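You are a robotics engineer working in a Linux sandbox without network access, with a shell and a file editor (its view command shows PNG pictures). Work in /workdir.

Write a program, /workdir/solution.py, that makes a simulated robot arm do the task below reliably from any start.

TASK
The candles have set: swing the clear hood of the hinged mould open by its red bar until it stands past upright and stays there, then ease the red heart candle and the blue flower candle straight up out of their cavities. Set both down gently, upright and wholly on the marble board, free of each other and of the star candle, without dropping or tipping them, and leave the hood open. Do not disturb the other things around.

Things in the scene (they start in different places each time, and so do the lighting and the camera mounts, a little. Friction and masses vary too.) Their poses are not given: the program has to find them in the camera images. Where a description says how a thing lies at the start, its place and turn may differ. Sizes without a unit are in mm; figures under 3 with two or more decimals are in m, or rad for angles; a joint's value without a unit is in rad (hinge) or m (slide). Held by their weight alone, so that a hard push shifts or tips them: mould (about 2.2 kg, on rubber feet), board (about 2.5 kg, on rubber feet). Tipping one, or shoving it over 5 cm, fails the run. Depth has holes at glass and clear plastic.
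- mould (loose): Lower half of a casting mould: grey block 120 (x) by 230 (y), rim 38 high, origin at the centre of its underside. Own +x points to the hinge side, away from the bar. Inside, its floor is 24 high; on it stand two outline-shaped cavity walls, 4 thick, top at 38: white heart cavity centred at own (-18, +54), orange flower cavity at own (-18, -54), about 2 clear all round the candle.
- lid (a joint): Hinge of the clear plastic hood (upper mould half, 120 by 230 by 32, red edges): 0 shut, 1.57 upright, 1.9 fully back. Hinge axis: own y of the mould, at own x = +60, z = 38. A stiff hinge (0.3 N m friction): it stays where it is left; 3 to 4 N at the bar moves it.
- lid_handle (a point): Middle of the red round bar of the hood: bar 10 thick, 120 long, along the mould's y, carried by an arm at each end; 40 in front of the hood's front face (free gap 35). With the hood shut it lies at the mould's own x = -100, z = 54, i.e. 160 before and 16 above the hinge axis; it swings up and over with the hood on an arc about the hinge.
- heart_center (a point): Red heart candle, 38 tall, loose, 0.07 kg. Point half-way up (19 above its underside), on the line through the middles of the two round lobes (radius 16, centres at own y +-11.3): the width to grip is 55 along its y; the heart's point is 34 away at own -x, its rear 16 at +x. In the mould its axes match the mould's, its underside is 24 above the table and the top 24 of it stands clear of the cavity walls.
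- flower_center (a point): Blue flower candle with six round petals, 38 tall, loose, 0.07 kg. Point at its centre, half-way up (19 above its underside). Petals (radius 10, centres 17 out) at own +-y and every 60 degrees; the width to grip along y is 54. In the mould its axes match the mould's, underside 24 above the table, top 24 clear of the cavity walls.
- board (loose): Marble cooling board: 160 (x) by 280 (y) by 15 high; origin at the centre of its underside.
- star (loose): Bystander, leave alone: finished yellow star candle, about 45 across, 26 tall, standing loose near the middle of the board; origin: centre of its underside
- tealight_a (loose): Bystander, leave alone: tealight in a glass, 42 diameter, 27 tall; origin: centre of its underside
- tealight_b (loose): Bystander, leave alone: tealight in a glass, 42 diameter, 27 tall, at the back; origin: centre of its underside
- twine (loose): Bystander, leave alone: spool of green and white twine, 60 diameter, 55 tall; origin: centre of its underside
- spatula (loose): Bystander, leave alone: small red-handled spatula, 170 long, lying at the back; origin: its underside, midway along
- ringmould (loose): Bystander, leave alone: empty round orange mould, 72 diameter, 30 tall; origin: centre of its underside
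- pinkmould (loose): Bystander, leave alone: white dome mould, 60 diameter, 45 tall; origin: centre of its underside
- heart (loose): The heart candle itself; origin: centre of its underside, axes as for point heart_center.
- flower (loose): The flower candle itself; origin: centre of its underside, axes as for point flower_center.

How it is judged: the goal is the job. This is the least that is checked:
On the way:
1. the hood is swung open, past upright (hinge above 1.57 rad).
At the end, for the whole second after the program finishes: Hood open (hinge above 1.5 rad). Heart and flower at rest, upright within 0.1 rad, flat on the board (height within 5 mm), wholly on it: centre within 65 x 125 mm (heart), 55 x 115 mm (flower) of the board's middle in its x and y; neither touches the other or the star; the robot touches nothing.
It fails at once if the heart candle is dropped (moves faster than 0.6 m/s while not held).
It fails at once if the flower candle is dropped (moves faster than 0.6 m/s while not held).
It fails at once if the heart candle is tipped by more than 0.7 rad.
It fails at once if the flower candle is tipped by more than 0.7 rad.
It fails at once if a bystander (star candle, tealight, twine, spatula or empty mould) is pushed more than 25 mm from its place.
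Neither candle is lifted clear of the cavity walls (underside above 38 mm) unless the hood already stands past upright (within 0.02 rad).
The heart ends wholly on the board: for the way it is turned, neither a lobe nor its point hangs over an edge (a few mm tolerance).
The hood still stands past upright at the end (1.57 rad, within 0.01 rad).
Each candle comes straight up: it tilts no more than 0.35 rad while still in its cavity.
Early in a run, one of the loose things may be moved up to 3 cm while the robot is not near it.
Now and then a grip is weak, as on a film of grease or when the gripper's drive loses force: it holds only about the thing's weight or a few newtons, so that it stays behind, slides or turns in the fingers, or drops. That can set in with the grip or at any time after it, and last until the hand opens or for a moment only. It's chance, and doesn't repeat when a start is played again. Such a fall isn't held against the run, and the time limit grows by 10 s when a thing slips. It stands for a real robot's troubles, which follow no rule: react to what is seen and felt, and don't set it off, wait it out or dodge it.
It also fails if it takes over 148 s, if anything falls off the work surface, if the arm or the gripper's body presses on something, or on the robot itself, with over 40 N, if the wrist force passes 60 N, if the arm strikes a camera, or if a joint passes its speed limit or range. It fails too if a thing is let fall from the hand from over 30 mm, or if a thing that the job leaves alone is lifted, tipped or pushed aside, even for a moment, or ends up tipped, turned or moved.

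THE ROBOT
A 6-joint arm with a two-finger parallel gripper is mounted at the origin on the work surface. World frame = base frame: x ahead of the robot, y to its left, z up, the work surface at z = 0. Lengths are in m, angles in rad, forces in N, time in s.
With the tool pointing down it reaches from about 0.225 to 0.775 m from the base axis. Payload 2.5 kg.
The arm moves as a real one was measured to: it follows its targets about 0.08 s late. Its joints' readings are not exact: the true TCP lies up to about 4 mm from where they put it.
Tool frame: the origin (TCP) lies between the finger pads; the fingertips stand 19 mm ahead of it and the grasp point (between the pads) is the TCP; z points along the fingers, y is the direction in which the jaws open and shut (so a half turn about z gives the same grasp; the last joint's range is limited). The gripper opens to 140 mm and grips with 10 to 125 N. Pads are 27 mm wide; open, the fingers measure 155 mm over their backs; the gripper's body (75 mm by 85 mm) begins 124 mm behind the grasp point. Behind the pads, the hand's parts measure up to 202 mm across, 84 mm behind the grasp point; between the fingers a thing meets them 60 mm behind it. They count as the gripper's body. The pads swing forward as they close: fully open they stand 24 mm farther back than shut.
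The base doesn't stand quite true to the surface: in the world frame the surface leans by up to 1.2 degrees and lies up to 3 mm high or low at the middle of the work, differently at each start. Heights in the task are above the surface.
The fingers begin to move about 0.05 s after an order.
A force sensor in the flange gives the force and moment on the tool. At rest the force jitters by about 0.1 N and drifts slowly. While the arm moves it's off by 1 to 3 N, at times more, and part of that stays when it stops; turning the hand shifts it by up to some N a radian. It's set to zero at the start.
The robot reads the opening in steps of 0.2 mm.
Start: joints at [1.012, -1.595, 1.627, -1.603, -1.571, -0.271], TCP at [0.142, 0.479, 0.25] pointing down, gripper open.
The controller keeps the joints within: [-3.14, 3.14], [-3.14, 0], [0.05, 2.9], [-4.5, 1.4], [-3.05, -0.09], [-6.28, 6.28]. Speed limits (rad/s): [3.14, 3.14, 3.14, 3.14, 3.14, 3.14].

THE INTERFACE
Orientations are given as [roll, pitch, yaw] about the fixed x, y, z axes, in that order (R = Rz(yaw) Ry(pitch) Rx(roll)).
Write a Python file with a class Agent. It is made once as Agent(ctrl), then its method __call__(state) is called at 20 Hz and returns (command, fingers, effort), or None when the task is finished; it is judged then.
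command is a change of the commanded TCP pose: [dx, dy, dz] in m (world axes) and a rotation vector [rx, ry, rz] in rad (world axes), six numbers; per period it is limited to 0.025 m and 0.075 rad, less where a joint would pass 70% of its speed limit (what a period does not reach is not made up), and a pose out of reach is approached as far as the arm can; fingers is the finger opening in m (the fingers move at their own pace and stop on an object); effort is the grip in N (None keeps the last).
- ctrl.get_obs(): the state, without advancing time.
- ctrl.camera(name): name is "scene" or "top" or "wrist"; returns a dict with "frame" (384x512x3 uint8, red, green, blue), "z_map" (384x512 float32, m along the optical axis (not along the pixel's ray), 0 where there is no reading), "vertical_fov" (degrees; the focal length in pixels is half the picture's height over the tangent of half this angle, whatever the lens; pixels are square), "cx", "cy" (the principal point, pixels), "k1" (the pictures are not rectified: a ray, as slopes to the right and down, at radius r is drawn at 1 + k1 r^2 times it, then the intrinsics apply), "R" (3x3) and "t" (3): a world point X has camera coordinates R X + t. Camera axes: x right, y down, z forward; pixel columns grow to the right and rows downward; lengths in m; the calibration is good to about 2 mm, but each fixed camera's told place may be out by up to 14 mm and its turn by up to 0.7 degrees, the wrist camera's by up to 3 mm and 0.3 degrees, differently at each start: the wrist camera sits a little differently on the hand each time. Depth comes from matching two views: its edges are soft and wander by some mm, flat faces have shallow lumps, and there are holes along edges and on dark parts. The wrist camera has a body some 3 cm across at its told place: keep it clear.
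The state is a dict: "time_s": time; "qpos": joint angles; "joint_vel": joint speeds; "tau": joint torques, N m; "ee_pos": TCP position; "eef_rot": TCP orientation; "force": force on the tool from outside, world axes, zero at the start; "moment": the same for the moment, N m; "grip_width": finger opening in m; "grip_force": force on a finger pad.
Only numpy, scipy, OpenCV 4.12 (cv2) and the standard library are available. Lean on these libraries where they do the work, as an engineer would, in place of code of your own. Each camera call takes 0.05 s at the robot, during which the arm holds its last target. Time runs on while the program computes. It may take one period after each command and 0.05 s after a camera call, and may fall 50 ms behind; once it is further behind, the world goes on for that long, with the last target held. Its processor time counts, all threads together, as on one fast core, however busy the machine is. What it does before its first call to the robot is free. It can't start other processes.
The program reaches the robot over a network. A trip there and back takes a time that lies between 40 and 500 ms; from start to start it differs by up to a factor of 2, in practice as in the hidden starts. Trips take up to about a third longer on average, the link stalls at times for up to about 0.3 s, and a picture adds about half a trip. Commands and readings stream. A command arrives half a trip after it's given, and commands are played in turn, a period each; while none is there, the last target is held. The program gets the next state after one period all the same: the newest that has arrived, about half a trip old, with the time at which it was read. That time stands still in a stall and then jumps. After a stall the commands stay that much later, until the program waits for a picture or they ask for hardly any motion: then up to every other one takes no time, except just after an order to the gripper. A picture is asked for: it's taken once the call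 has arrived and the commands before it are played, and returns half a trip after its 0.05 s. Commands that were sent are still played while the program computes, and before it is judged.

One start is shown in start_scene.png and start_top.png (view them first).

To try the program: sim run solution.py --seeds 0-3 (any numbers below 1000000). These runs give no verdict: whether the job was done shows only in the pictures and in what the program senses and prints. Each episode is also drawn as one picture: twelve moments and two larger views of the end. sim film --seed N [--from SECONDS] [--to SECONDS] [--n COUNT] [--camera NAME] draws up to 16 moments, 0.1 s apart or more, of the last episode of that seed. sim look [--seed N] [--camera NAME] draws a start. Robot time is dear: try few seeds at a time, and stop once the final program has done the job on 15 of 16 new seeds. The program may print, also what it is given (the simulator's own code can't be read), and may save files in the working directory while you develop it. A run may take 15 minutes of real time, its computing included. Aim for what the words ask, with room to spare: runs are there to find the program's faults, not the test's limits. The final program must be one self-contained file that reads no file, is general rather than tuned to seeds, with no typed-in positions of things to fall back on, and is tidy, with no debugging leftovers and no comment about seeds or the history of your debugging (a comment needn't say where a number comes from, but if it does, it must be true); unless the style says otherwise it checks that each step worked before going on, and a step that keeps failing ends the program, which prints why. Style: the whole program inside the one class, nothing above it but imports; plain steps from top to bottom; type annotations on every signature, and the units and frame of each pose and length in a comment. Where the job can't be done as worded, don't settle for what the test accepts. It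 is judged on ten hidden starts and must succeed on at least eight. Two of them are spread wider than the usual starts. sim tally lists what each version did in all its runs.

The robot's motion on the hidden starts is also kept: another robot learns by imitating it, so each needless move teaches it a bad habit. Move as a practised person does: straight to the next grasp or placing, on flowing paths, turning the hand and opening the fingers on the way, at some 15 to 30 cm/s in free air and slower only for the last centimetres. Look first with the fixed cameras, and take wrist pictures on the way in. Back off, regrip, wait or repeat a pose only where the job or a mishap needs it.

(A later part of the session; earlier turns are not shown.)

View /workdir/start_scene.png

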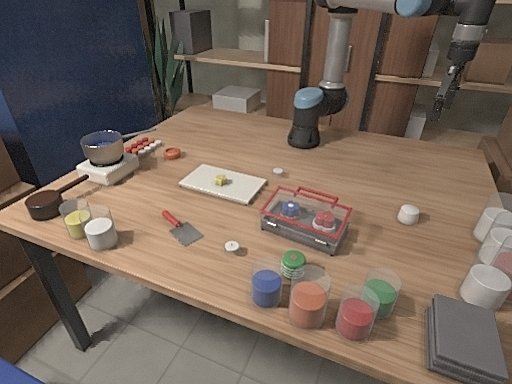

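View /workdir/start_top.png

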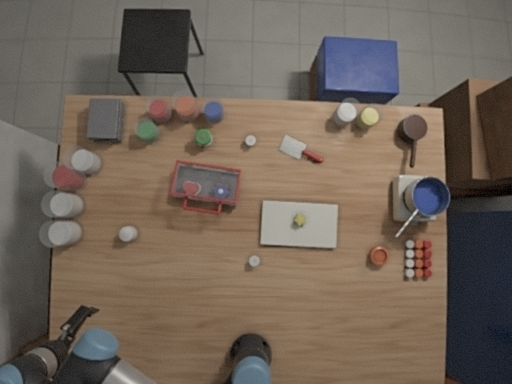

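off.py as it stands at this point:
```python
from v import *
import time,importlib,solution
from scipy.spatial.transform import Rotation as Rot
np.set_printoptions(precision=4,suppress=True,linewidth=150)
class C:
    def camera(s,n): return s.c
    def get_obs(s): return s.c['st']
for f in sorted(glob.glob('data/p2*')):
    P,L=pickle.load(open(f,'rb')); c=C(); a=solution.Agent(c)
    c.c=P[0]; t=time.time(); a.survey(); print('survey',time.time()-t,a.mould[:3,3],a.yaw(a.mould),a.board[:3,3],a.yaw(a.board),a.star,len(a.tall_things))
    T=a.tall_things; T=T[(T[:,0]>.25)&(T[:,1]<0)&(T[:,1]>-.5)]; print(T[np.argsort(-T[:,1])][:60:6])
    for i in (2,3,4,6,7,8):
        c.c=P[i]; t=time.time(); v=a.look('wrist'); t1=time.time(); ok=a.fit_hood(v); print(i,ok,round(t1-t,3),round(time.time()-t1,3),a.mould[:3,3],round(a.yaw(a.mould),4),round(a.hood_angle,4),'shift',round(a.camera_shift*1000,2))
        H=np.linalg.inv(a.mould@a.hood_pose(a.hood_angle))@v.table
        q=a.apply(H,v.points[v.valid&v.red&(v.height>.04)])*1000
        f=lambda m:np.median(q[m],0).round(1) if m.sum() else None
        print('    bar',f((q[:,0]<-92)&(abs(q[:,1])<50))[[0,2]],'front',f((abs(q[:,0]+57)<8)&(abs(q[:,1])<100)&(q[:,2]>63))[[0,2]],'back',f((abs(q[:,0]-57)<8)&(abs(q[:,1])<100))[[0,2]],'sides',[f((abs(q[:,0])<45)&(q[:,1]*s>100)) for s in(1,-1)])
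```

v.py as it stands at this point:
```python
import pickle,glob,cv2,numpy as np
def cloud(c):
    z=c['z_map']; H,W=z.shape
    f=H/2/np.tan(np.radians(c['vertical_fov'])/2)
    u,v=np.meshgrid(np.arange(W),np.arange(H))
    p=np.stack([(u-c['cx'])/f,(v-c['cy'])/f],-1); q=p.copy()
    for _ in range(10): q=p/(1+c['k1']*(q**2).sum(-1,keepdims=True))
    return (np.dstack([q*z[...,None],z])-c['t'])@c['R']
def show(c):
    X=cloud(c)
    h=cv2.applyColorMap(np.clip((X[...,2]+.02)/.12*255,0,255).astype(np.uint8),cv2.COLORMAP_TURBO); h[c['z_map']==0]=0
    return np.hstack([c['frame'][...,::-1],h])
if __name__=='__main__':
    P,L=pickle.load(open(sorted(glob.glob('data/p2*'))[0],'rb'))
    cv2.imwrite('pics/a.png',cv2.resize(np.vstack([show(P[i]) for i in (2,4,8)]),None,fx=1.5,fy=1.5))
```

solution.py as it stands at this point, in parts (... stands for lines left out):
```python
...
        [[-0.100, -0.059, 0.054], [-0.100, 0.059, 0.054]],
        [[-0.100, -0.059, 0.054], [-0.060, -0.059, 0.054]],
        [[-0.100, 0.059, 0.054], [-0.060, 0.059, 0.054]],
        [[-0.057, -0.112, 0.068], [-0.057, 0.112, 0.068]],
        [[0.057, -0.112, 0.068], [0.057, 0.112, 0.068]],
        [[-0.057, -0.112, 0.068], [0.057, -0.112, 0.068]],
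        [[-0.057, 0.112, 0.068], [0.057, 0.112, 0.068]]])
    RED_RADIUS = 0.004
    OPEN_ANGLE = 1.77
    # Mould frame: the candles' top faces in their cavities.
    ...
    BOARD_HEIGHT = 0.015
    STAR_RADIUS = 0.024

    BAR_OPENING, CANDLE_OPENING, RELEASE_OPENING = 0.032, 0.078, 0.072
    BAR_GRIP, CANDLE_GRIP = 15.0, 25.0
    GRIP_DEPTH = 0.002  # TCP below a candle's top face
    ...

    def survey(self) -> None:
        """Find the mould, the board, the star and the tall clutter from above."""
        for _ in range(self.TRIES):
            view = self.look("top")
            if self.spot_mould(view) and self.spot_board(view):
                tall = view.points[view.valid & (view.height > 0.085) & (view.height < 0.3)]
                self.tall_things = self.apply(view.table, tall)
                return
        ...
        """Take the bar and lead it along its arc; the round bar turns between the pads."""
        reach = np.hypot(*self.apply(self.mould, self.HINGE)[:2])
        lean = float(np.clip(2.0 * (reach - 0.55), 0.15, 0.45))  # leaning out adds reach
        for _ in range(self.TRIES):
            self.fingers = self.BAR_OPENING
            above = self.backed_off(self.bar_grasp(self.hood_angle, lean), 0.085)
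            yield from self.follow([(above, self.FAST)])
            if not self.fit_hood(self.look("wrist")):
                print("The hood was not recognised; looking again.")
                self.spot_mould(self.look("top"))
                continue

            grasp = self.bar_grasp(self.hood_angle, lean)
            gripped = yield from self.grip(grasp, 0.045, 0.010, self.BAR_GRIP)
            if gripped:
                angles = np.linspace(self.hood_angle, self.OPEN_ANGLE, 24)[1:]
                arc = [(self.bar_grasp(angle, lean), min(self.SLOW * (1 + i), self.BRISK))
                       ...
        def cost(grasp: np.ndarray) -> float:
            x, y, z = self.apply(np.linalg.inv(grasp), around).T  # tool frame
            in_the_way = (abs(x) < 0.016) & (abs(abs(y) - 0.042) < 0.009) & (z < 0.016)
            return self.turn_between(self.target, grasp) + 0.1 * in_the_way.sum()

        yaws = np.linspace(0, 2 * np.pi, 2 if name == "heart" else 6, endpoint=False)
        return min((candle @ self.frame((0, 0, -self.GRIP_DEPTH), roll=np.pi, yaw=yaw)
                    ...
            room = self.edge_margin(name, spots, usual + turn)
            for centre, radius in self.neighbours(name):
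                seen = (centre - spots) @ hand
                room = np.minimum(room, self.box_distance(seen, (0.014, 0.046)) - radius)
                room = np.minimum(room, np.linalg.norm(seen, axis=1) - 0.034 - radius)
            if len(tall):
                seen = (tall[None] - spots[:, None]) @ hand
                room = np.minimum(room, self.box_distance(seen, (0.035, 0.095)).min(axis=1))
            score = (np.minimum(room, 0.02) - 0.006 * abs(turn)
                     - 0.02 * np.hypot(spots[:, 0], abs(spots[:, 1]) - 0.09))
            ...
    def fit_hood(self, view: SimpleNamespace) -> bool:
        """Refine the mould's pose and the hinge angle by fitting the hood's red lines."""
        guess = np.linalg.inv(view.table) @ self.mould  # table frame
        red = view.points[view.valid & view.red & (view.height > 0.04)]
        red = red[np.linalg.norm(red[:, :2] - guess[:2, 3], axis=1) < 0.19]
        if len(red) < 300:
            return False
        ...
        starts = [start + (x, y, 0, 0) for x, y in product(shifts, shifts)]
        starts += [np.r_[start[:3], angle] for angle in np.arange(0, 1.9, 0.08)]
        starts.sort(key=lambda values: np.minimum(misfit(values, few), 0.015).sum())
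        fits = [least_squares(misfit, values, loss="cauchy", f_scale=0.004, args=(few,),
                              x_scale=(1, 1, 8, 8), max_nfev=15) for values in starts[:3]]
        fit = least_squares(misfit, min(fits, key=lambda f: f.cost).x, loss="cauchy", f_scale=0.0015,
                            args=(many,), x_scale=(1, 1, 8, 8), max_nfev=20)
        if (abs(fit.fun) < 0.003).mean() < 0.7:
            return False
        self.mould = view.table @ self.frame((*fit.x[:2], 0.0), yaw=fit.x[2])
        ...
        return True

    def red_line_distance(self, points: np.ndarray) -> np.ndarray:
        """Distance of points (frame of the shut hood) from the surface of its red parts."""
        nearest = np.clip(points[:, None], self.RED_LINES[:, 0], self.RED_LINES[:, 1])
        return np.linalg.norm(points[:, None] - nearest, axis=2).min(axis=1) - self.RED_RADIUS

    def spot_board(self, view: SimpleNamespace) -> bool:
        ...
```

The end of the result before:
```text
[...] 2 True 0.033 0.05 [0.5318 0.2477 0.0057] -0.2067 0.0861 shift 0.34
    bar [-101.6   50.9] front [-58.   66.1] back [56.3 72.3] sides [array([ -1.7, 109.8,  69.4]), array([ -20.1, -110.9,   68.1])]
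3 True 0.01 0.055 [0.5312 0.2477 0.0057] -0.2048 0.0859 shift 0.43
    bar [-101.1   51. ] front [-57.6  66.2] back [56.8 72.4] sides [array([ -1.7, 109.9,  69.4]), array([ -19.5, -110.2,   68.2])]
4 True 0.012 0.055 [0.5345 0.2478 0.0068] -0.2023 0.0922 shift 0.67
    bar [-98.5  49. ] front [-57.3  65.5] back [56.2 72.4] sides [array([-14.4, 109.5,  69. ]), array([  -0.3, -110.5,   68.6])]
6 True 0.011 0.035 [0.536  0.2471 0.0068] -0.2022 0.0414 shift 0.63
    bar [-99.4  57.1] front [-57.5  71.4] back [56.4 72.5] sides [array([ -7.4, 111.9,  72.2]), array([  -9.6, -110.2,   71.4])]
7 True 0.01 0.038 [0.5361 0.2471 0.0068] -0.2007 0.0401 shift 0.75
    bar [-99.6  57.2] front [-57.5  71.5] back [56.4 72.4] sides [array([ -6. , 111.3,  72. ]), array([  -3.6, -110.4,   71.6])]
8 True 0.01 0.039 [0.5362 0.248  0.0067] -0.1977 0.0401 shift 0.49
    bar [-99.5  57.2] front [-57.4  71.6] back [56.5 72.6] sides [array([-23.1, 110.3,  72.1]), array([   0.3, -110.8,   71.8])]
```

```bash
cd /workdir; python3 - <<'E'
s=open('solution.py').read()
s=s.replace("0.112, 0.068","0.111, 0.068")
s=s.replace("""        red = view.points[view.valid & view.red & (view.height > 0.04)]
""","""        seen = view.valid & view.red & (view.height > 0.04)
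        red = view.points[seen] + self.RED_RADIUS * view.directions[seen]  # from skin to core
""")
s=s.replace("RED_RADIUS = 0.004","RED_RADIUS = 0.0035")
s=s.replace("f_scale=0.0015,","f_scale=0.004,").replace("(abs(fit.fun) < 0.003)","(fit.fun < 0.006)")
s=s.replace("from the surface of its red parts","from the nearest red line").replace(".min(axis=1) - self.RED_RADIUS",".min(axis=1)")
s=s.replace("""        for _ in range(self.TRIES):
            self.fingers = self.BAR_OPENING
""","""        for _ in range(self.TRIES):
            self.fingers = self.BAR_OPENING
            rough = self.mould[:3, 3]
""")
s=s.replace("""                self.spot_mould(self.look("top"))
                continue
""","""                self.spot_mould(self.look("top"))
                continue
            error = self.mould[:3, 3] - rough  # the top camera misplaces the rest alike
            self.board[:3, 3] += error
            self.tall_things += error
""")
s=s.replace("""            return self.turn_between(self.target, grasp) + 0.1 * in_the_way.sum()
""","""            tall = self.apply(np.linalg.inv(grasp), self.tall_things)[:, :2]
            in_the_way = in_the_way.sum() + 10 * (self.box_distance(tall, self.LINKAGE_HALF) < 0).sum()
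            return self.turn_between(self.target, grasp) + 0.1 * in_the_way
""")
s=s.replace("(0.035, 0.095)","self.LINKAGE_HALF").replace("(0.014, 0.046)","self.FINGERS_HALF")
s=s.replace("""    BAR_OPENING, CANDLE""","""    # Tool frame: half sizes (x, y) of the hand opened for a candle, at the tips and higher up.
    FINGERS_HALF, LINKAGE_HALF = (0.014, 0.046), (0.030, 0.092)
    BAR_OPENING, CANDLE""")
open('solution.py','w').write(s)
E
OMP_NUM_THREADS=1 python3 off.py | grep -v '^ \['
cat > wrap.txt <<'E'

import pickle as _pk, time as _t
_Base=Agent
class _C:
    def __init__(s,c,a): s.c=c; s.a=a
    def get_obs(s):
        o=s.c.get_obs()
        if s.a.pics: s.a.pics[-1].setdefault('st',o)
        return o
    def camera(s,n):
        d=s.c.camera(n); e=dict(d); e.update(name=n,mould=s.a.mould.copy(),board=s.a.board.copy(),target=s.a.target.copy(),fingers=s.a.fingers,ang=s.a.hood_angle,shift=s.a.camera_shift); s.a.pics.append(e); return d
class Agent(_Base):
    def __init__(s,c):
        s.pics=[]; s.log=[]; s.ph=''; _Base.__init__(s,_C(c,s))
    def P(s,*a): print(f"{s.state['time_s']:.1f}",*a)
    def __call__(s,st):
        try: r=_Base.__call__(s,st)
        except Exception:
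            import traceback; print(traceback.format_exc()); r=None
        s.log.append((st,s.target.copy(),s.fingers,s.ph))
        if r is None:
            f=f'/workdir/data/r_{int(_t.time()*100)%10**8}.pkl'; _pk.dump((s.pics,s.log),open(f,'wb')); print(f)
            o={}
            for a,_,_,ph in s.log: o[ph]=max(o.get(ph,0),round(float(np.linalg.norm(a['force']))))
            print(o)
        return r
    def fit_hood(s,v):
        r=_Base.fit_hood(s,v); s.P('hood',r,s.mould[:3,3].round(3),round(s.yaw(s.mould),2),round(s.hood_angle,3),'shift',round(s.camera_shift*1e3,1)); return r
    def fit_board(s,v):
        b=s.board.copy(); r=_Base.fit_board(s,v); s.P('board',r,s.board[:3,3].round(3),round(s.yaw(s.board),2),'d',((s.board-b)[:3,3]*1e3).round(),'star',(s.star*1e3).round()); return r
    def find_candle(s,v,n,near,reach):
        r=_Base.find_candle(s,v,n,near,reach)
        if r is None: s.P(n,None); return r
        m=np.linalg.inv(s.mould)@r; h=np.linalg.inv(s.measured_pose())@r; b=np.linalg.inv(s.board)@r
        fr,q=('hand',h) if abs(h[2,3])<.03 else ('board',b) if (abs(b[:2,3])<s.BOARD_HALF).all() else ('mould',m)
        s.P(n,fr,(q[:3,3]*1e3).round(1),'yaw',round(s.yaw(q),2),'tilt',round(float(np.arccos(min(1,abs(m[2,2])))),3)); return r
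    def grip(s,*a):
        s.ph='grip%d'%len(s.pics); r=yield from _Base.grip(s,*a); s.ph='held%d'%len(s.pics)
        if not r: s.P('grip fail',s.state['grip_width'])
        return r
    def set_down(s,*a):
        s.ph='set%d'%len(s.pics); r=yield from _Base.set_down(s,*a); s.ph='free'
        if r: s.P('placed',((np.linalg.inv(s.board)@s.placed[a[0]])[:2,3]*1e3).round())
        return r
E
cat > go.sh <<'E'
cat solution.py wrap.txt > dev.py; sim run dev.py --seeds $1
E
bash go.sh 0
```

```text
survey 0.052971601486206055 [ 0.6117 -0.1854 -0.0039] 0.19636750261557392 [0.4137 0.272  0.019 ] 3.0972435282858783 [0.0087 0.0057] 2867
[[ 0.4379 -0.4517  0.1465]
2 True 0.028 0.046 [ 0.6147 -0.2058 -0.0019] 0.1924 0.0787 shift -2.21
    bar [-102.6   57.1] front [-59.6  71.3] back [55.2 72.1] sides [array([ -2.6, 110.7,  72.1]), array([ -33.1, -111. ,   71.2])]
3 True 0.021 0.047 [ 0.615  -0.2057 -0.002 ] 0.1956 0.0798 shift -2.22
    bar [-103.    56.9] front [-59.8  71.2] back [54.9 72.2] sides [array([ -3. , 110.7,  72. ]), array([ -34.4, -110.2,   71.6])]
4 True 0.01 0.046 [ 0.6167 -0.2064  0.0005] 0.1921 0.0779 shift -2.02
    bar [-100.2   57.2] front [-58.2  71.6] back [55.9 72.4] sides [array([ -5. , 111.3,  72.1]), array([  -1.3, -109.4,   71.8])]
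6 True 0.011 0.048 [ 0.6167 -0.2061  0.0003] 0.1926 0.0786 shift -2.3
    bar [-100.3   57.1] front [-58.3  71.6] back [55.9 72.5] sides [array([ -4. , 111.3,  72.1]), array([ -16.2, -109.3,   71.8])]
7 True 0.009 0.042 [ 0.6168 -0.2062  0.0004] 0.1929 0.0783 shift -2.04
    bar [-100.2   57.2] front [-58.3  71.6] back [55.9 72.4] sides [array([ -3. , 111.2,  72.1]), array([  -8.5, -109.6,   71.8])]
8 True 0.011 0.047 [ 0.6169 -0.2067  0.0004] 0.1923 0.0784 shift -2.36
    bar [-100.1   57.1] front [-58.2  71.6] back [55.8 72.4] sides [array([-28.6, 111.6,  72.2]), array([   2.9, -108.8,   71.8])]
survey 0.045790910720825195 [0.5471 0.2544 0.0114] -0.20896023540427436 [ 0.4572 -0.1887  0.0207] 0.11217486819836316 [ 0.0003 -0.0056] 2697
[[ 0.4462 -0.4669  0.1537]
2 True 0.028 0.045 [0.5344 0.2463 0.0057] -0.1997 0.0407 shift 0.34
    bar [-103.7   58. ] front [-59.5  71.3] back [55.1 72.3] sides [array([ -1.6, 110.7,  72. ]), array([ -22.3, -110. ,   71.5])]
3 True 0.009 0.038 [0.5343 0.2464 0.0057] -0.1971 0.0412 shift 0.43
    bar [-103.6   57.9] front [-59.3  71.2] back [55.1 72.3] sides [array([ -1.7, 110.5,  72. ]), array([ -22.2, -109.4,   71.6])]
4 True 0.014 0.042 [0.5363 0.2467 0.0068] -0.2041 0.0392 shift 0.67
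    bar [-99.7  57.3] front [-57.9  71.6] back [55.9 72.5] sides [array([-14.1, 110.3,  72.2]), array([  -0.5, -109.7,   71.9])]
6 True 0.009 0.049 [0.5364 0.2467 0.0068] -0.2017 0.0398 shift 0.63
    bar [-99.8  57.3] front [-57.9  71.6] back [56.  72.5] sides [array([ -7.5, 112.3,  72.3]), array([ -10. , -109.9,   71.5])]
7 True 0.011 0.047 [0.5364 0.2466 0.0068] -0.2023 0.0388 shift 0.75
    bar [-99.9  57.4] front [-57.8  71.6] back [56.  72.4] sides [array([ -6.1, 111.8,  72.1]), array([  -3.7, -109.9,   71.7])]
8 True 0.011 0.044 [0.5363 0.2467 0.0067] -0.2017 0.0386 shift 0.49
    bar [-99.8  57.4] front [-57.8  71.8] back [56.1 72.6] sides [array([-23.6, 111.6,  72.2]), array([  -0.1, -109.5,   71.9])]
seed 0: ran (34.54 s, 0.57 s of it while the program computed)
  peaks (forces smoothed over 0.04 s; joint_speed as a share of its limit): {'wrist_N': 19.86, 'joint_speed': 0.35}
  printed:
    0.6 board True [ 0.457 -0.189  0.021] 0.11 d [-0.  3. -0.] star [ 0. -6.]
    3.2 hood True [0.535 0.246 0.006] -0.2 0.04 shift -0.1
    11.3 heart mould [-9.6 56.5 63.1] yaw -0.01 tilt 0.005
    17.1 heart hand [ 0.2  0.2 -1.7] yaw 3.12 tilt 0.003
    17.1 board True [ 0.449 -0.195  0.016] 0.11 d [4. 2. 1.] star [ 2. -4.]
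    19.7 placed [-25. -90.]
    23.2 flower mould [-10.  -51.2  62. ] yaw 1.07 tilt 0.005
    28.4 flower hand [-0.1  1.1  0.7] yaw 2.24 tilt 0.003
    28.4 board True [ 0.449 -0.195  0.017] 0.11 d [-0. -0.  1.] star [ 2. -2.]
    30.8 placed [ 0. 90.]
    32.8 board True [ 0.449 -0.195  0.017] 0.12 d [ 0. -0. -0.] star [-3. -4.]
    32.8 heart board [-25.3 -90.1  38. ] yaw -0.31 tilt 0.002
    32.8 flower board [-0.3 88.  38.2] yaw 0.6 tilt 0.002
    Done: the hood is open and both candles stand on the board.
    /workdir/data/r_21485206.pkl
    {'': 2, 'grip2': 3, 'held2': 21, 'grip3': 13, 'held3': 14, 'set3': 14, 'free': 14, 'grip5': 14, 'held5': 13, 'set5': 16}
seed 0 drawn, picture: /workdir/pics/film_5_0.png
1 run
```

View /workdir/pics/film_5_0.png

```bash
cd /workdir; cat > lg.py <<'E'
import pickle,sys,numpy as np
np.set_printoptions(precision=1,suppress=True,linewidth=170)
P,L=pickle.load(open(sys.argv[1],'rb')); a,b,k=map(float,sys.argv[2:5])
for i,(s,T,f,ph) in enumerate(L):
    if a<=s['time_s']<=b and i%k==0: print(f"{s['time_s']:.2f}",ph,'cmd',T[:3,3]*1e3,'ee',s['ee_pos']*1e3,'F',s['force'],f"f {f*1e3:.0f} w {s['grip_width']*1e3:.1f} gf {s['grip_force']:.1f}")
E
python3 lg.py data/r_21485206.pkl 3 20.5 2
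cat > pv.py <<'E'
from v import *; import sys
P,L=pickle.load(open(sys.argv[1],'rb')); ids=list(map(int,sys.argv[2:])) or range(1,len(P))
im=[show(P[i]) for i in ids]
if len(im)%2: im.append(im[0]*0)
cv2.imwrite('pics/a.png',np.vstack([np.hstack(im[i:i+2]) for i in range(0,len(im),2)]))
E
python3 pv.py data/r_21485206.pkl
```

View /workdir/pics/a.png

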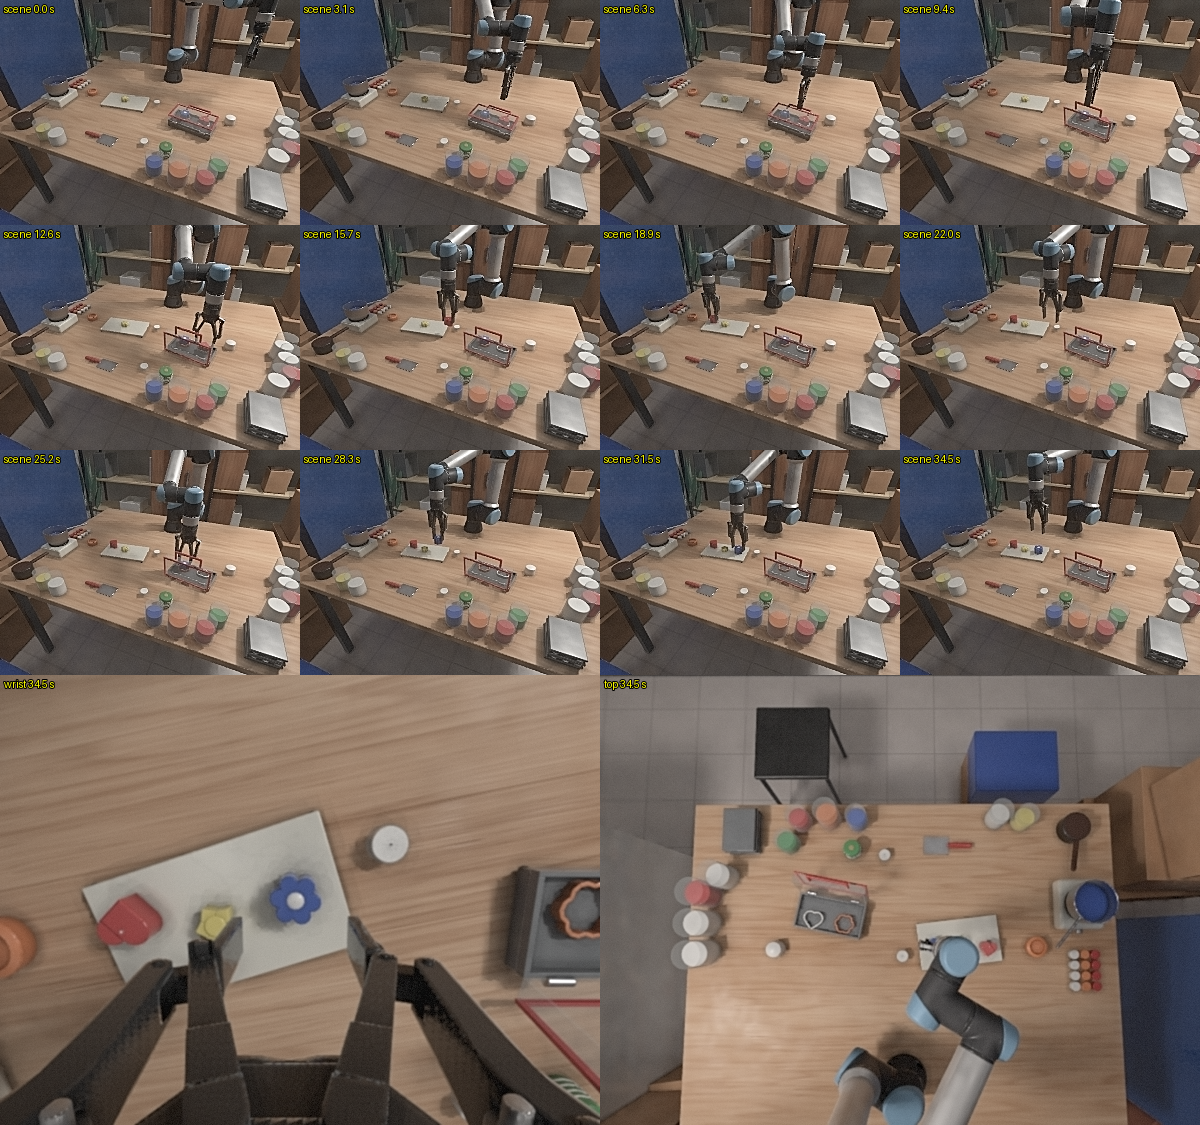

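```text
3.30 grip2 cmd [432.8 276.7 148.5] ee [432.8 276.9 149.3] F [-0.2  0.6 -0.4] f 32 w 32.0 gf 0.0
3.40 grip2 cmd [432.3 275.5 143.7] ee [432.8 276.9 149.3] F [-0.2  0.6 -0.3] f 32 w 32.0 gf 0.0
3.55 grip2 cmd [431.2 272.8 133.1] ee [432.8 276.9 149.3] F [-0.2  0.4 -0.2] f 32 w 32.0 gf 0.0
3.60 grip2 cmd [430.5 269.7 118.4] ee [432.8 276.9 149.3] F [-0.5  0.6 -0.3] f 32 w 32.0 gf 0.0
3.69 grip2 cmd [431.2 267.4 102.9] ee [432.8 276.9 149.3] F [-0.2  0.5 -0.4] f 32 w 32.0 gf 0.0
3.88 grip2 cmd [433.3 266.4  88.8] ee [432.9 276.9 149.3] F [-0.2  0.4 -0.4] f 32 w 32.0 gf 0.0
3.98 grip2 cmd [435.3 266.   78.3] ee [432.8 276.7 148.5] F [-0.4  0.5  0.2] f 32 w 32.0 gf 0.0
3.99 grip2 cmd [436.6 265.8  71.8] ee [432.8 276.6 148.1] F [-0.7  1.3  0.7] f 32 w 32.0 gf 0.0
4.09 grip2 cmd [437.3 265.6  68.3] ee [432.4 275.3 143. ] F [-0.5  0.7  0.7] f 32 w 32.0 gf 0.0
4.18 grip2 cmd [437.6 265.6  66.9] ee [431.5 273.  133.2] F [-0.6 -0.5  0.1] f 32 w 32.0 gf 0.0
4.28 grip2 cmd [437.7 265.6  66.6] ee [430.7 269.9 118.9] F [-0.8  0.3 -0.3] f 32 w 32.0 gf 0.0
4.44 grip2 cmd [437.7 265.6  66.6] ee [432.1 267.1  97.4] F [-0.6 -0.2 -0.3] f 0 w 32.0 gf 0.0
4.54 grip2 cmd [437.7 265.6  66.6] ee [433.7 266.2  85.2] F [-0.3  0.7 -2.5] f 0 w 32.0 gf 0.0
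4.67 grip2 cmd [437.7 265.6  66.6] ee [434.9 266.1  80.8] F [-1.2  0.2  0.5] f 0 w 32.0 gf 0.0
4.78 grip2 cmd [437.7 265.6  66.6] ee [436.2 265.8  73.5] F [-1.2 -0.2 -1. ] f 0 w 32.0 gf 0.0
4.88 grip2 cmd [437.7 265.6  66.6] ee [437.1 265.6  69.3] F [-0.8 -0.  -0.4] f 0 w 32.0 gf 0.0
4.92 grip2 cmd [437.7 265.6  66.6] ee [437.3 265.6  68.1] F [-0.7  0.4 -0.6] f 0 w 32.0 gf 0.0
4.99 grip2 cmd [437.7 265.6  66.6] ee [437.5 265.6  67.1] F [-0.7  0.1 -0.5] f 0 w 32.0 gf 0.0
5.09 grip2 cmd [437.7 265.6  66.6] ee [437.6 265.5  66.6] F [-1.   0.3 -0.5] f 0 w 22.1 gf 0.0
5.24 held2 cmd [437.7 265.6  66.9] ee [437.2 265.7  66.4] F [-4.9  0.5  0.1] f 0 w 8.7 gf 18.2
5.37 held2 cmd [438.  265.5  68.4] ee [437.2 265.6  66.4] F [-4.4  0.4  0.2] f 0 w 8.7 gf 18.1
5.47 held2 cmd [438.6 265.4  71.9] ee [437.2 265.6  66.4] F [-4.7  0.5  0.1] f 0 w 8.7 gf 18.1
5.53 held2 cmd [439.8 265.1  77.4] ee [437.2 265.6  66.4] F [-4.7  0.3 -0.2] f 0 w 8.7 gf 18.1
5.63 held2 cmd [441.8 264.7  85.4] ee [437.2 265.6  66.4] F [-4.8  0.3  0.2] f 0 w 8.7 gf 18.1
5.78 held2 cmd [445.4 263.9  96.6] ee [437.2 265.6  66.4] F [-4.6  0.4  0.3] f 0 w 8.7 gf 18.1
5.88 held2 cmd [450.9 262.8 109.9] ee [437.2 265.6  66.4] F [-3.1  0.7 -2.9] f 0 w 8.7 gf 17.9
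5.88 held2 cmd [458.  261.4 123.8] ee [437.2 265.6  66.5] F [-3.   0.8 -2.9] f 0 w 8.7 gf 17.9
5.98 held2 cmd [466.5 259.6 137.2] ee [437.3 265.6  67.5] F [-3.3  1.2 -3. ] f 0 w 8.7 gf 17.9
6.17 held2 cmd [476.2 257.7 149.6] ee [437.7 265.5  69.8] F [-3.4  1.9 -4. ] f 0 w 8.7 gf 17.9
6.25 held2 cmd [487.2 255.4 161. ] ee [438.2 265.4  72.9] F [-4.6  1.5 -4.2] f 0 w 8.7 gf 17.9
6.29 held2 cmd [499.2 253.  171.2] ee [438.6 265.3  75.1] F [-5.5  1.2 -3.6] f 0 w 8.7 gf 17.9
6.39 held2 cmd [512.1 250.4 180.1] ee [440.1 264.9  82.2] F [-8.2  1.1 -3.1] f 0 w 8.7 gf 18.0
6.53 held2 cmd [525.8 247.7 187.7] ee [444.9 263.9  97.5] F [-10.5  -0.   -1.8] f 0 w 8.7 gf 17.9
6.63 held2 cmd [540.2 244.8 193.9] ee [450.7 262.8 111. ] F [-10.2   0.8  -1. ] f 0 w 8.7 gf 17.8
6.74 held2 cmd [555.1 241.8 198.5] ee [458.8 261.2 126. ] F [-11.1   0.5   0.9] f 0 w 8.7 gf 17.8
6.84 held2 cmd [570.4 238.8 201.7] ee [467.6 259.5 139.3] F [-10.7   0.4   2.1] f 0 w 8.7 gf 17.8
6.94 held2 cmd [586.  235.7 203.2] ee [477.7 257.5 151.6] F [-11.7   0.8   3.9] f 0 w 8.7 gf 17.8
7.01 held2 cmd [601.6 232.6 203.2] ee [485.1 256.  159.3] F [-12.3   0.2   5.4] f 0 w 8.7 gf 17.8
7.05 held2 cmd [617.  229.5 201.7] ee [489.9 255.1 163.9] F [-12.7   0.1   7.1] f 0 w 8.7 gf 17.8
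7.15 held2 cmd [630.2 226.9 199.3] ee [502.3 252.7 174. ] F [-11.6   1.5   8. ] f 0 w 8.7 gf 17.7
7.36 held2 cmd [638.1 225.4 197.5] ee [531.1 246.9 191.1] F [-13.1  -1.   16.1] f 0 w 8.7 gf 18.8
7.39 held2 cmd [640.7 224.9 196.8] ee [536.  245.9 193.3] F [-12.1  -1.3  17.3] f 0 w 8.7 gf 18.9
7.48 held2 cmd [640.9 224.8 196.8] ee [549.8 243.1 198.3] F [-10.7  -1.5  17.5] f 0 w 8.7 gf 19.2
7.58 held2 cmd [640.9 224.8 196.8] ee [565.2 239.9 202.3] F [-6.8 -2.4 15.4] f 32 w 8.7 gf 19.1
7.75 held2 cmd [640.9 224.8 196.8] ee [591.4 234.6 205.3] F [-5.3 -2.7 16.8] f 32 w 8.7 gf 19.4
7.77 held2 cmd [640.9 224.8 196.8] ee [594.1 234.1 205.3] F [-5.2 -2.2 16.8] f 32 w 8.7 gf 19.5
7.84 held2 cmd [640.9 224.8 196.8] ee [605.9 231.7 205. ] F [-2.5 -2.7 16.6] f 32 w 8.7 gf 19.4
7.94 held2 cmd [640.9 224.8 196.8] ee [621.  228.6 203.3] F [-1.6 -2.5 16. ] f 32 w 8.7 gf 19.6
8.15 held2 cmd [640.9 224.8 196.8] ee [640.  224.8 199.2] F [ 0.6 -1.9 14.1] f 32 w 8.7 gf 19.7
8.28 held2 cmd [640.9 224.8 196.8] ee [641.7 224.5 198.4] F [-0.8 -0.4  0.3] f 32 w 12.9 gf 0.0
8.34 held2 cmd [640.7 224.8 197.6] ee [640.9 224.7 197. ] F [-1.4 -0.   0.6] f 32 w 29.0 gf 0.0
8.38 held2 cmd [639.7 225.  202.4] ee [640.9 224.8 196.8] F [-1.2  0.1  0.3] f 32 w 31.7 gf 0.0
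8.48 held2 cmd [637.5 225.5 213.1] ee [640.9 224.8 196.7] F [-1.  -0.   0.4] f 32 w 32.0 gf 0.0
8.68 held2 cmd [633.6 226.9 225.3] ee [640.9 224.8 196.8] F [-1.2 -0.1  0.1] f 32 w 32.0 gf 0.0
8.77 held2 cmd [627.3 230.2 232.5] ee [640.9 224.8 196.8] F [-1.1 -0.   0.2] f 78 w 32.0 gf 0.0
8.87 held2 cmd [618.8 235.4 233.8] ee [640.9 224.8 196.8] F [-1.1 -0.   0.2] f 78 w 32.0 gf 0.0
8.92 held2 cmd [609.3 241.4 232.7] ee [640.9 224.8 196.8] F [-1.2 -0.1  0.3] f 78 w 32.0 gf 0.0
9.02 held2 cmd [599.8 247.5 231.3] ee [640.8 224.8 197. ] F [-1.2 -0.1  0.1] f 78 w 32.0 gf 0.0
9.14 held2 cmd [590.3 253.6 230. ] ee [640.  225.  200.5] F [-0.8  0.3  0.6] f 78 w 32.0 gf 0.0
9.24 held2 cmd [580.9 259.6 228.1] ee [639.2 225.1 204.3] F [-0.7  0.3 -1.9] f 78 w 32.0 gf 0.0
9.36 held2 cmd [572.3 265.5 222.9] ee [636.3 225.8 216.7] F [ 0.1  1.  -0.7] f 78 w 32.0 gf 0.0
9.45 held2 cmd [564.8 271.2 212.5] ee [632.3 227.6 227. ] F [-0.7  0.1  1. ] f 78 w 39.8 gf 0.0
9.58 held2 cmd [558.1 276.8 198.4] ee [622.8 233.  233.6] F [-1.5  0.   0.6] f 78 w 73.1 gf 0.0
9.67 held2 cmd [551.7 282.3 183.3] ee [615.2 237.7 233.4] F [-2.5 -1.   0.9] f 78 w 78.0 gf 0.0
9.72 held2 cmd [545.3 287.7 168.3] ee [609.6 241.2 232.7] F [-3.2 -0.2 -1.3] f 78 w 78.0 gf 0.0
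9.82 held2 cmd [538.9 293.2 153.3] ee [600.1 247.3 231.4] F [-3.4 -0.1 -0.6] f 78 w 78.0 gf 0.0
9.95 held2 cmd [533.3 298.1 140. ] ee [588.2 254.9 229.7] F [-5.7 -0.4 -0.9] f 78 w 78.0 gf 0.0
10.05 held2 cmd [529.6 301.2 131.4] ee [579.1 260.9 227.1] F [-6.4  0.3 -0.2] f 78 w 78.0 gf 0.0
10.13 held2 cmd [528.3 302.3 128.3] ee [572.1 265.8 222.2] F [-5.9 -1.2 -1.4] f 78 w 78.0 gf 0.0
10.23 held2 cmd [528.1 302.5 127.9] ee [564.7 271.5 211.8] F [-9.1 -1.3  0.4] f 78 w 78.0 gf 0.0
11.38 grip3 cmd [528.4 302.5 127.1] ee [528.1 302.5 127.9] F [-10.1  -7.6  -0.9] f 78 w 78.0 gf 0.0
11.47 grip3 cmd [529.9 302.7 122.4] ee [528.1 302.5 127.9] F [-10.   -7.3  -0.8] f 78 w 78.0 gf 0.0
11.57 grip3 cmd [532.8 303.1 111.8] ee [528.1 302.5 127.9] F [-10.   -7.2  -0.6] f 78 w 78.0 gf 0.0
11.66 grip3 cmd [535.4 303.4  97.5] ee [528.1 302.5 127.9] F [-10.   -7.3  -0.5] f 78 w 78.0 gf 0.0
11.77 grip3 cmd [536.5 303.5  84.6] ee [528.1 302.5 127.9] F [-10.   -7.4  -0.7] f 78 w 78.0 gf 0.0
11.87 grip3 cmd [536.6 303.5  75.7] ee [528.1 302.5 127.9] F [-10.2  -7.5  -0.5] f 78 w 78.0 gf 0.0
11.97 grip3 cmd [536.6 303.5  70.5] ee [528.1 302.5 127.9] F [-9.9 -7.6 -0.8] f 78 w 78.0 gf 0.0
12.07 grip3 cmd [536.6 303.5  67.9] ee [528.2 302.5 127.7] F [-10.   -7.   -0.5] f 78 w 78.0 gf 0.0
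12.13 grip3 cmd [536.6 303.5  67. ] ee [528.6 302.6 126.7] F [-10.2  -7.4  -0.2] f 78 w 78.0 gf 0.0
12.20 grip3 cmd [536.6 303.5  67. ] ee [529.6 302.7 124. ] F [-10.2  -7.5   1.2] f 78 w 78.0 gf 0.0
12.30 grip3 cmd [536.6 303.5  67. ] ee [532.2 303.  115.1] F [-10.6  -6.7   0.3] f 0 w 78.0 gf 0.0
12.47 grip3 cmd [536.6 303.5  67. ] ee [535.9 303.4  91.3] F [-10.2  -6.7   0.4] f 0 w 78.0 gf 0.0
12.58 grip3 cmd [536.6 303.5  67. ] ee [536.4 303.5  79.4] F [-9.6 -6.6 -0.7] f 0 w 78.0 gf 0.0
12.68 grip3 cmd [536.6 303.5  67. ] ee [536.5 303.5  72.5] F [-10.3  -7.6  -0.7] f 0 w 78.0 gf 0.0
12.77 grip3 cmd [536.6 303.5  67. ] ee [536.5 303.5  69.3] F [-10.   -6.8  -0.2] f 0 w 78.0 gf 0.0
12.87 grip3 cmd [536.6 303.5  67. ] ee [536.5 303.5  67.4] F [-9.9 -7.2 -0.1] f 0 w 78.0 gf 0.0
12.97 grip3 cmd [536.6 303.5  67. ] ee [536.6 303.5  66.9] F [-9.7 -7.3 -0. ] f 0 w 75.7 gf 0.0
13.07 held3 cmd [536.6 303.5  67. ] ee [536.6 303.6  67. ] F [-11.   -7.4   5.7] f 0 w 52.9 gf 25.0
13.19 held3 cmd [536.6 303.5  67.8] ee [536.7 303.6  67.2] F [-9.8 -7.1  2.6] f 0 w 52.9 gf 25.0
13.28 held3 cmd [536.6 303.5  70.3] ee [536.7 303.6  67.2] F [-10.   -7.4   2.9] f 0 w 52.9 gf 25.0
13.38 held3 cmd [536.6 303.5  74.6] ee [536.8 303.6  67.2] F [-9.8 -7.1  2.6] f 0 w 52.9 gf 25.0
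13.46 held3 cmd [536.6 303.5  80.8] ee [536.7 303.6  67.2] F [-10.   -7.1   2.6] f 0 w 52.9 gf 25.0
13.47 held3 cmd [536.7 303.5  90.4] ee [536.7 303.6  67.2] F [-10.1  -7.4   2.7] f 0 w 52.9 gf 25.0
13.57 held3 cmd [536.7 303.2 103.9] ee [536.7 303.6  67.2] F [-9.9 -7.3  2.6] f 0 w 52.9 gf 25.0
13.75 held3 cmd [536.1 298.9 117.2] ee [536.7 303.6  67.3] F [-9.9 -7.1 -0.1] f 0 w 52.9 gf 24.9
13.88 held3 cmd [534.  285.1 125.2] ee [536.5 303.5  68.9] F [-10.2  -6.9  -0.9] f 0 w 52.9 gf 25.0
13.98 held3 cmd [530.3 261.7 127.6] ee [536.5 303.5  72.4] F [-10.8  -6.9  -0.1] f 0 w 52.9 gf 25.0
14.08 held3 cmd [526.  234.4 127.7] ee [536.5 303.5  77.7] F [-10.4  -6.8  -0.5] f 0 w 52.9 gf 25.0
14.18 held3 cmd [521.6 206.7 127.6] ee [536.5 303.4  85.7] F [-10.2  -7.1  -1. ] f 0 w 52.9 gf 25.0
14.26 held3 cmd [517.2 179.1 127.5] ee [536.5 303.4  94.2] F [-10.2  -7.2  -2.2] f 0 w 52.9 gf 25.0
14.36 held3 cmd [512.8 151.4 127.4] ee [536.5 302.1 107.9] F [-10.   -6.4  -0.9] f 0 w 52.9 gf 25.0
14.43 held3 cmd [508.4 123.8 127.3] ee [536.1 298.3 116.8] F [-10.   -6.1  -1.7] f 0 w 52.9 gf 25.0
14.53 held3 cmd [504.1  96.1 127.2] ee [534.  285.  124.6] F [-9.6 -5.6  0.3] f 0 w 52.9 gf 25.0
14.63 held3 cmd [500.3  68.4 127.1] ee [531.8 270.7 127.2] F [-9.6 -4.8 -1.3] f 0 w 52.9 gf 25.0
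14.73 held3 cmd [497.6  40.5 127. ] ee [528.  246.7 127.6] F [-10.3  -7.2  -0.4] f 0 w 52.9 gf 25.0
14.78 held3 cmd [495.8  12.6 126.9] ee [525.8 233.  127.6] F [-10.   -6.9   0.3] f 0 w 52.9 gf 25.0
14.88 held3 cmd [494.3 -15.3 126.8] ee [521.4 205.3 127.5] F [-10.4  -8.2  -2. ] f 0 w 52.9 gf 25.0
15.05 held3 cmd [492.8 -43.3 126.7] ee [514.1 159.1 127.4] F [-10.8  -8.    0.4] f 0 w 52.9 gf 25.0
15.15 held3 cmd [491.4 -71.3 126.6] ee [509.8 131.5 127.3] F [-11.3  -6.2  -1.1] f 0 w 52.9 gf 25.0
15.29 held3 cmd [489.9 -99.2 126.5] ee [503.7  92.3 127.2] F [-10.1  -6.3  -1.4] f 0 w 52.9 gf 25.0
15.37 held3 cmd [ 488.4 -127.2  126.4] ee [500.9  71.5 127.1] F [-9.9 -7.8 -1.3] f 0 w 52.9 gf 25.0
15.47 held3 cmd [ 487.  -155.1  126.3] ee [498.4  47.5 127. ] F [-10.5  -6.   -1. ] f 0 w 52.9 gf 25.0
15.57 held3 cmd [ 485.5 -183.1  126.2] ee [496.3  18.2 126.9] F [-10.3  -8.2  -0.3] f 0 w 52.9 gf 25.0
15.68 held3 cmd [ 484.  -211.1  126.1] ee [494.7  -9.8 126.8] F [-8.8 -7.1 -0.9] f 0 w 52.9 gf 25.0
15.78 held3 cmd [ 482.6 -238.8  126. ] ee [493.3 -37.7 126.7] F [-9.8 -6.3 -1.1] f 0 w 52.9 gf 25.0
15.88 held3 cmd [ 481.3 -263.1  125.9] ee [491.8 -65.7 126.6] F [-9.5 -6.8 -1.1] f 0 w 52.9 gf 25.0
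15.97 held3 cmd [ 480.5 -278.2  125.8] ee [490.4 -91.3 126.4] F [-9.9 -6.3 -1.6] f 0 w 52.9 gf 25.0
16.07 held3 cmd [ 480.2 -283.4  125.8] ee [ 489.  -119.2  126.4] F [-9.3 -7.6 -0.6] f 0 w 52.9 gf 25.0
16.18 held3 cmd [ 480.2 -283.9  125.8] ee [ 487.4 -149.5  126.3] F [-10.1  -7.2  -0.6] f 0 w 52.9 gf 25.0
17.27 set3 cmd [ 479.5 -284.   125.2] ee [ 480.2 -283.9  125.7] F [-9.8 -7.  -1.1] f 0 w 52.9 gf 25.0
17.38 set3 cmd [ 475.8 -284.3  122. ] ee [ 480.1 -283.9  125.7] F [-9.7 -7.3 -1. ] f 0 w 52.9 gf 25.0
17.44 set3 cmd [ 467.4 -285.   114.8] ee [ 480.1 -283.9  125.7] F [-9.8 -7.3 -1. ] f 0 w 52.9 gf 25.0
17.54 set3 cmd [ 456.  -285.9  104.9] ee [ 480.1 -283.9  125.7] F [-9.7 -7.4 -0.6] f 0 w 52.9 gf 25.0
17.63 set3 cmd [ 445.2 -286.8   93.9] ee [ 480.2 -283.9  125.7] F [-9.7 -7.2 -1.1] f 0 w 52.9 gf 25.0
17.69 set3 cmd [ 438.1 -287.3   81.6] ee [ 480.2 -283.9  125.7] F [-9.7 -7.3 -1.2] f 0 w 52.9 gf 25.0
17.79 set3 cmd [ 435.3 -287.5   69.7] ee [ 480.1 -283.9  125.7] F [-9.9 -7.3 -1. ] f 0 w 52.9 gf 25.0
17.97 set3 cmd [ 434.9 -287.5   60.9] ee [ 477.  -284.2  123. ] F [-9.  -6.8  0.5] f 0 w 52.9 gf 25.0
18.03 set3 cmd [ 434.9 -287.5   55.8] ee [ 472.8 -284.6  119.4] F [-9.3 -7.2  0.4] f 0 w 52.9 gf 25.0
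18.13 set3 cmd [ 434.9 -287.5   53.1] ee [ 463.1 -285.4  111. ] F [-10.3  -7.1  -0.8] f 0 w 52.9 gf 25.0
18.24 set3 cmd [ 434.9 -287.5   51.8] ee [ 451.7 -286.3  100.6] F [-11.4  -8.3  -1.1] f 0 w 52.9 gf 25.0
18.34 set3 cmd [ 434.9 -287.5   51.4] ee [ 442.4 -287.1   89.2] F [-10.7  -7.8  -0.1] f 0 w 52.9 gf 25.0
18.47 set3 cmd [ 434.9 -287.5   51.4] ee [ 436.2 -287.5   74. ] F [-10.1  -7.3  -1.4] f 0 w 52.9 gf 25.0
18.57 set3 cmd [ 434.9 -287.5   51.4] ee [ 434.9 -287.4   63.8] F [-10.5  -6.8  -0.7] f 0 w 52.9 gf 25.0
18.66 set3 cmd [ 434.9 -287.5   51.4] ee [ 434.8 -287.4   57.9] F [-10.   -7.   -1.8] f 0 w 52.9 gf 25.0
18.76 set3 cmd [ 434.9 -287.5   51.4] ee [ 434.7 -287.3   54.5] F [-10.6  -7.   -1. ] f 0 w 52.9 gf 25.0
18.88 set3 cmd [ 434.9 -287.5   51.4] ee [ 434.8 -287.4   52.5] F [-9.6 -7.4 -0.8] f 0 w 52.9 gf 25.0
18.98 set3 cmd [ 434.9 -287.5   51.4] ee [ 434.8 -287.4   51.6] F [-9.8 -7.3  1.9] f 0 w 52.9 gf 25.2
19.08 set3 cmd [ 434.9 -287.5   51.4] ee [ 435.  -287.6   51.6] F [-10.1  -7.2   3. ] f 72 w 52.9 gf 25.2
19.15 set3 cmd [ 434.9 -287.5   51.4] ee [ 435.  -287.6   51.6] F [-9.6 -7.2  2.8] f 72 w 52.9 gf 25.2
19.23 set3 cmd [ 434.9 -287.5   51.4] ee [ 435.  -287.6   51.6] F [-9.7 -7.3  3. ] f 72 w 52.9 gf 25.2
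19.32 set3 cmd [ 434.9 -287.5   51.4] ee [ 435.  -287.6   51.6] F [-9.8 -7.   2.6] f 72 w 52.9 gf 25.2
19.45 set3 cmd [ 434.9 -287.5   51.4] ee [ 435.  -287.6   51.6] F [-10.1  -7.2   2.9] f 72 w 52.9 gf 25.2
19.56 set3 cmd [ 434.9 -287.5   51.4] ee [ 435.  -287.6   51.6] F [-9.7 -7.2  3. ] f 72 w 52.9 gf 25.2
19.66 free cmd [ 434.9 -287.5   51.5] ee [ 434.9 -287.5   51.4] F [-10.   -7.2   0.1] f 72 w 64.9 gf 0.0
19.77 free cmd [ 434.9 -287.5   54. ] ee [ 434.9 -287.5   51.4] F [-9.9 -7.6  0.1] f 72 w 72.0 gf 0.0
19.88 free cmd [ 434.9 -287.5   62. ] ee [ 434.9 -287.5   51.4] F [-9.9 -7.6  0.2] f 72 w 72.0 gf 0.0
19.97 free cmd [ 435.  -287.6   75.5] ee [ 434.9 -287.5   51.4] F [-9.5 -7.7  0.3] f 72 w 72.0 gf 0.0
20.07 free cmd [ 435.  -287.6   91.4] ee [ 434.9 -287.5   51.4] F [-9.5 -7.7 -0. ] f 72 w 72.0 gf 0.0
20.18 free cmd [ 435.3 -286.6  106.8] ee [ 434.9 -287.5   51.4] F [-9.4 -7.5  0.3] f 72 w 72.0 gf 0.0
20.27 free cmd [ 436.4 -279.5  118.6] ee [ 434.9 -287.5   51.4] F [-9.8 -7.7  0. ] f 72 w 72.0 gf 0.0
20.36 free cmd [ 439.  -262.1  124.6] ee [ 434.8 -287.4   51.7] F [-10.   -7.6  -0.4] f 78 w 72.0 gf 0.0
20.46 free cmd [ 442.8 -236.8  126.1] ee [ 434.7 -287.3   54.6] F [-9.9 -7.3 -1.3] f 78 w 72.0 gf 0.0
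```

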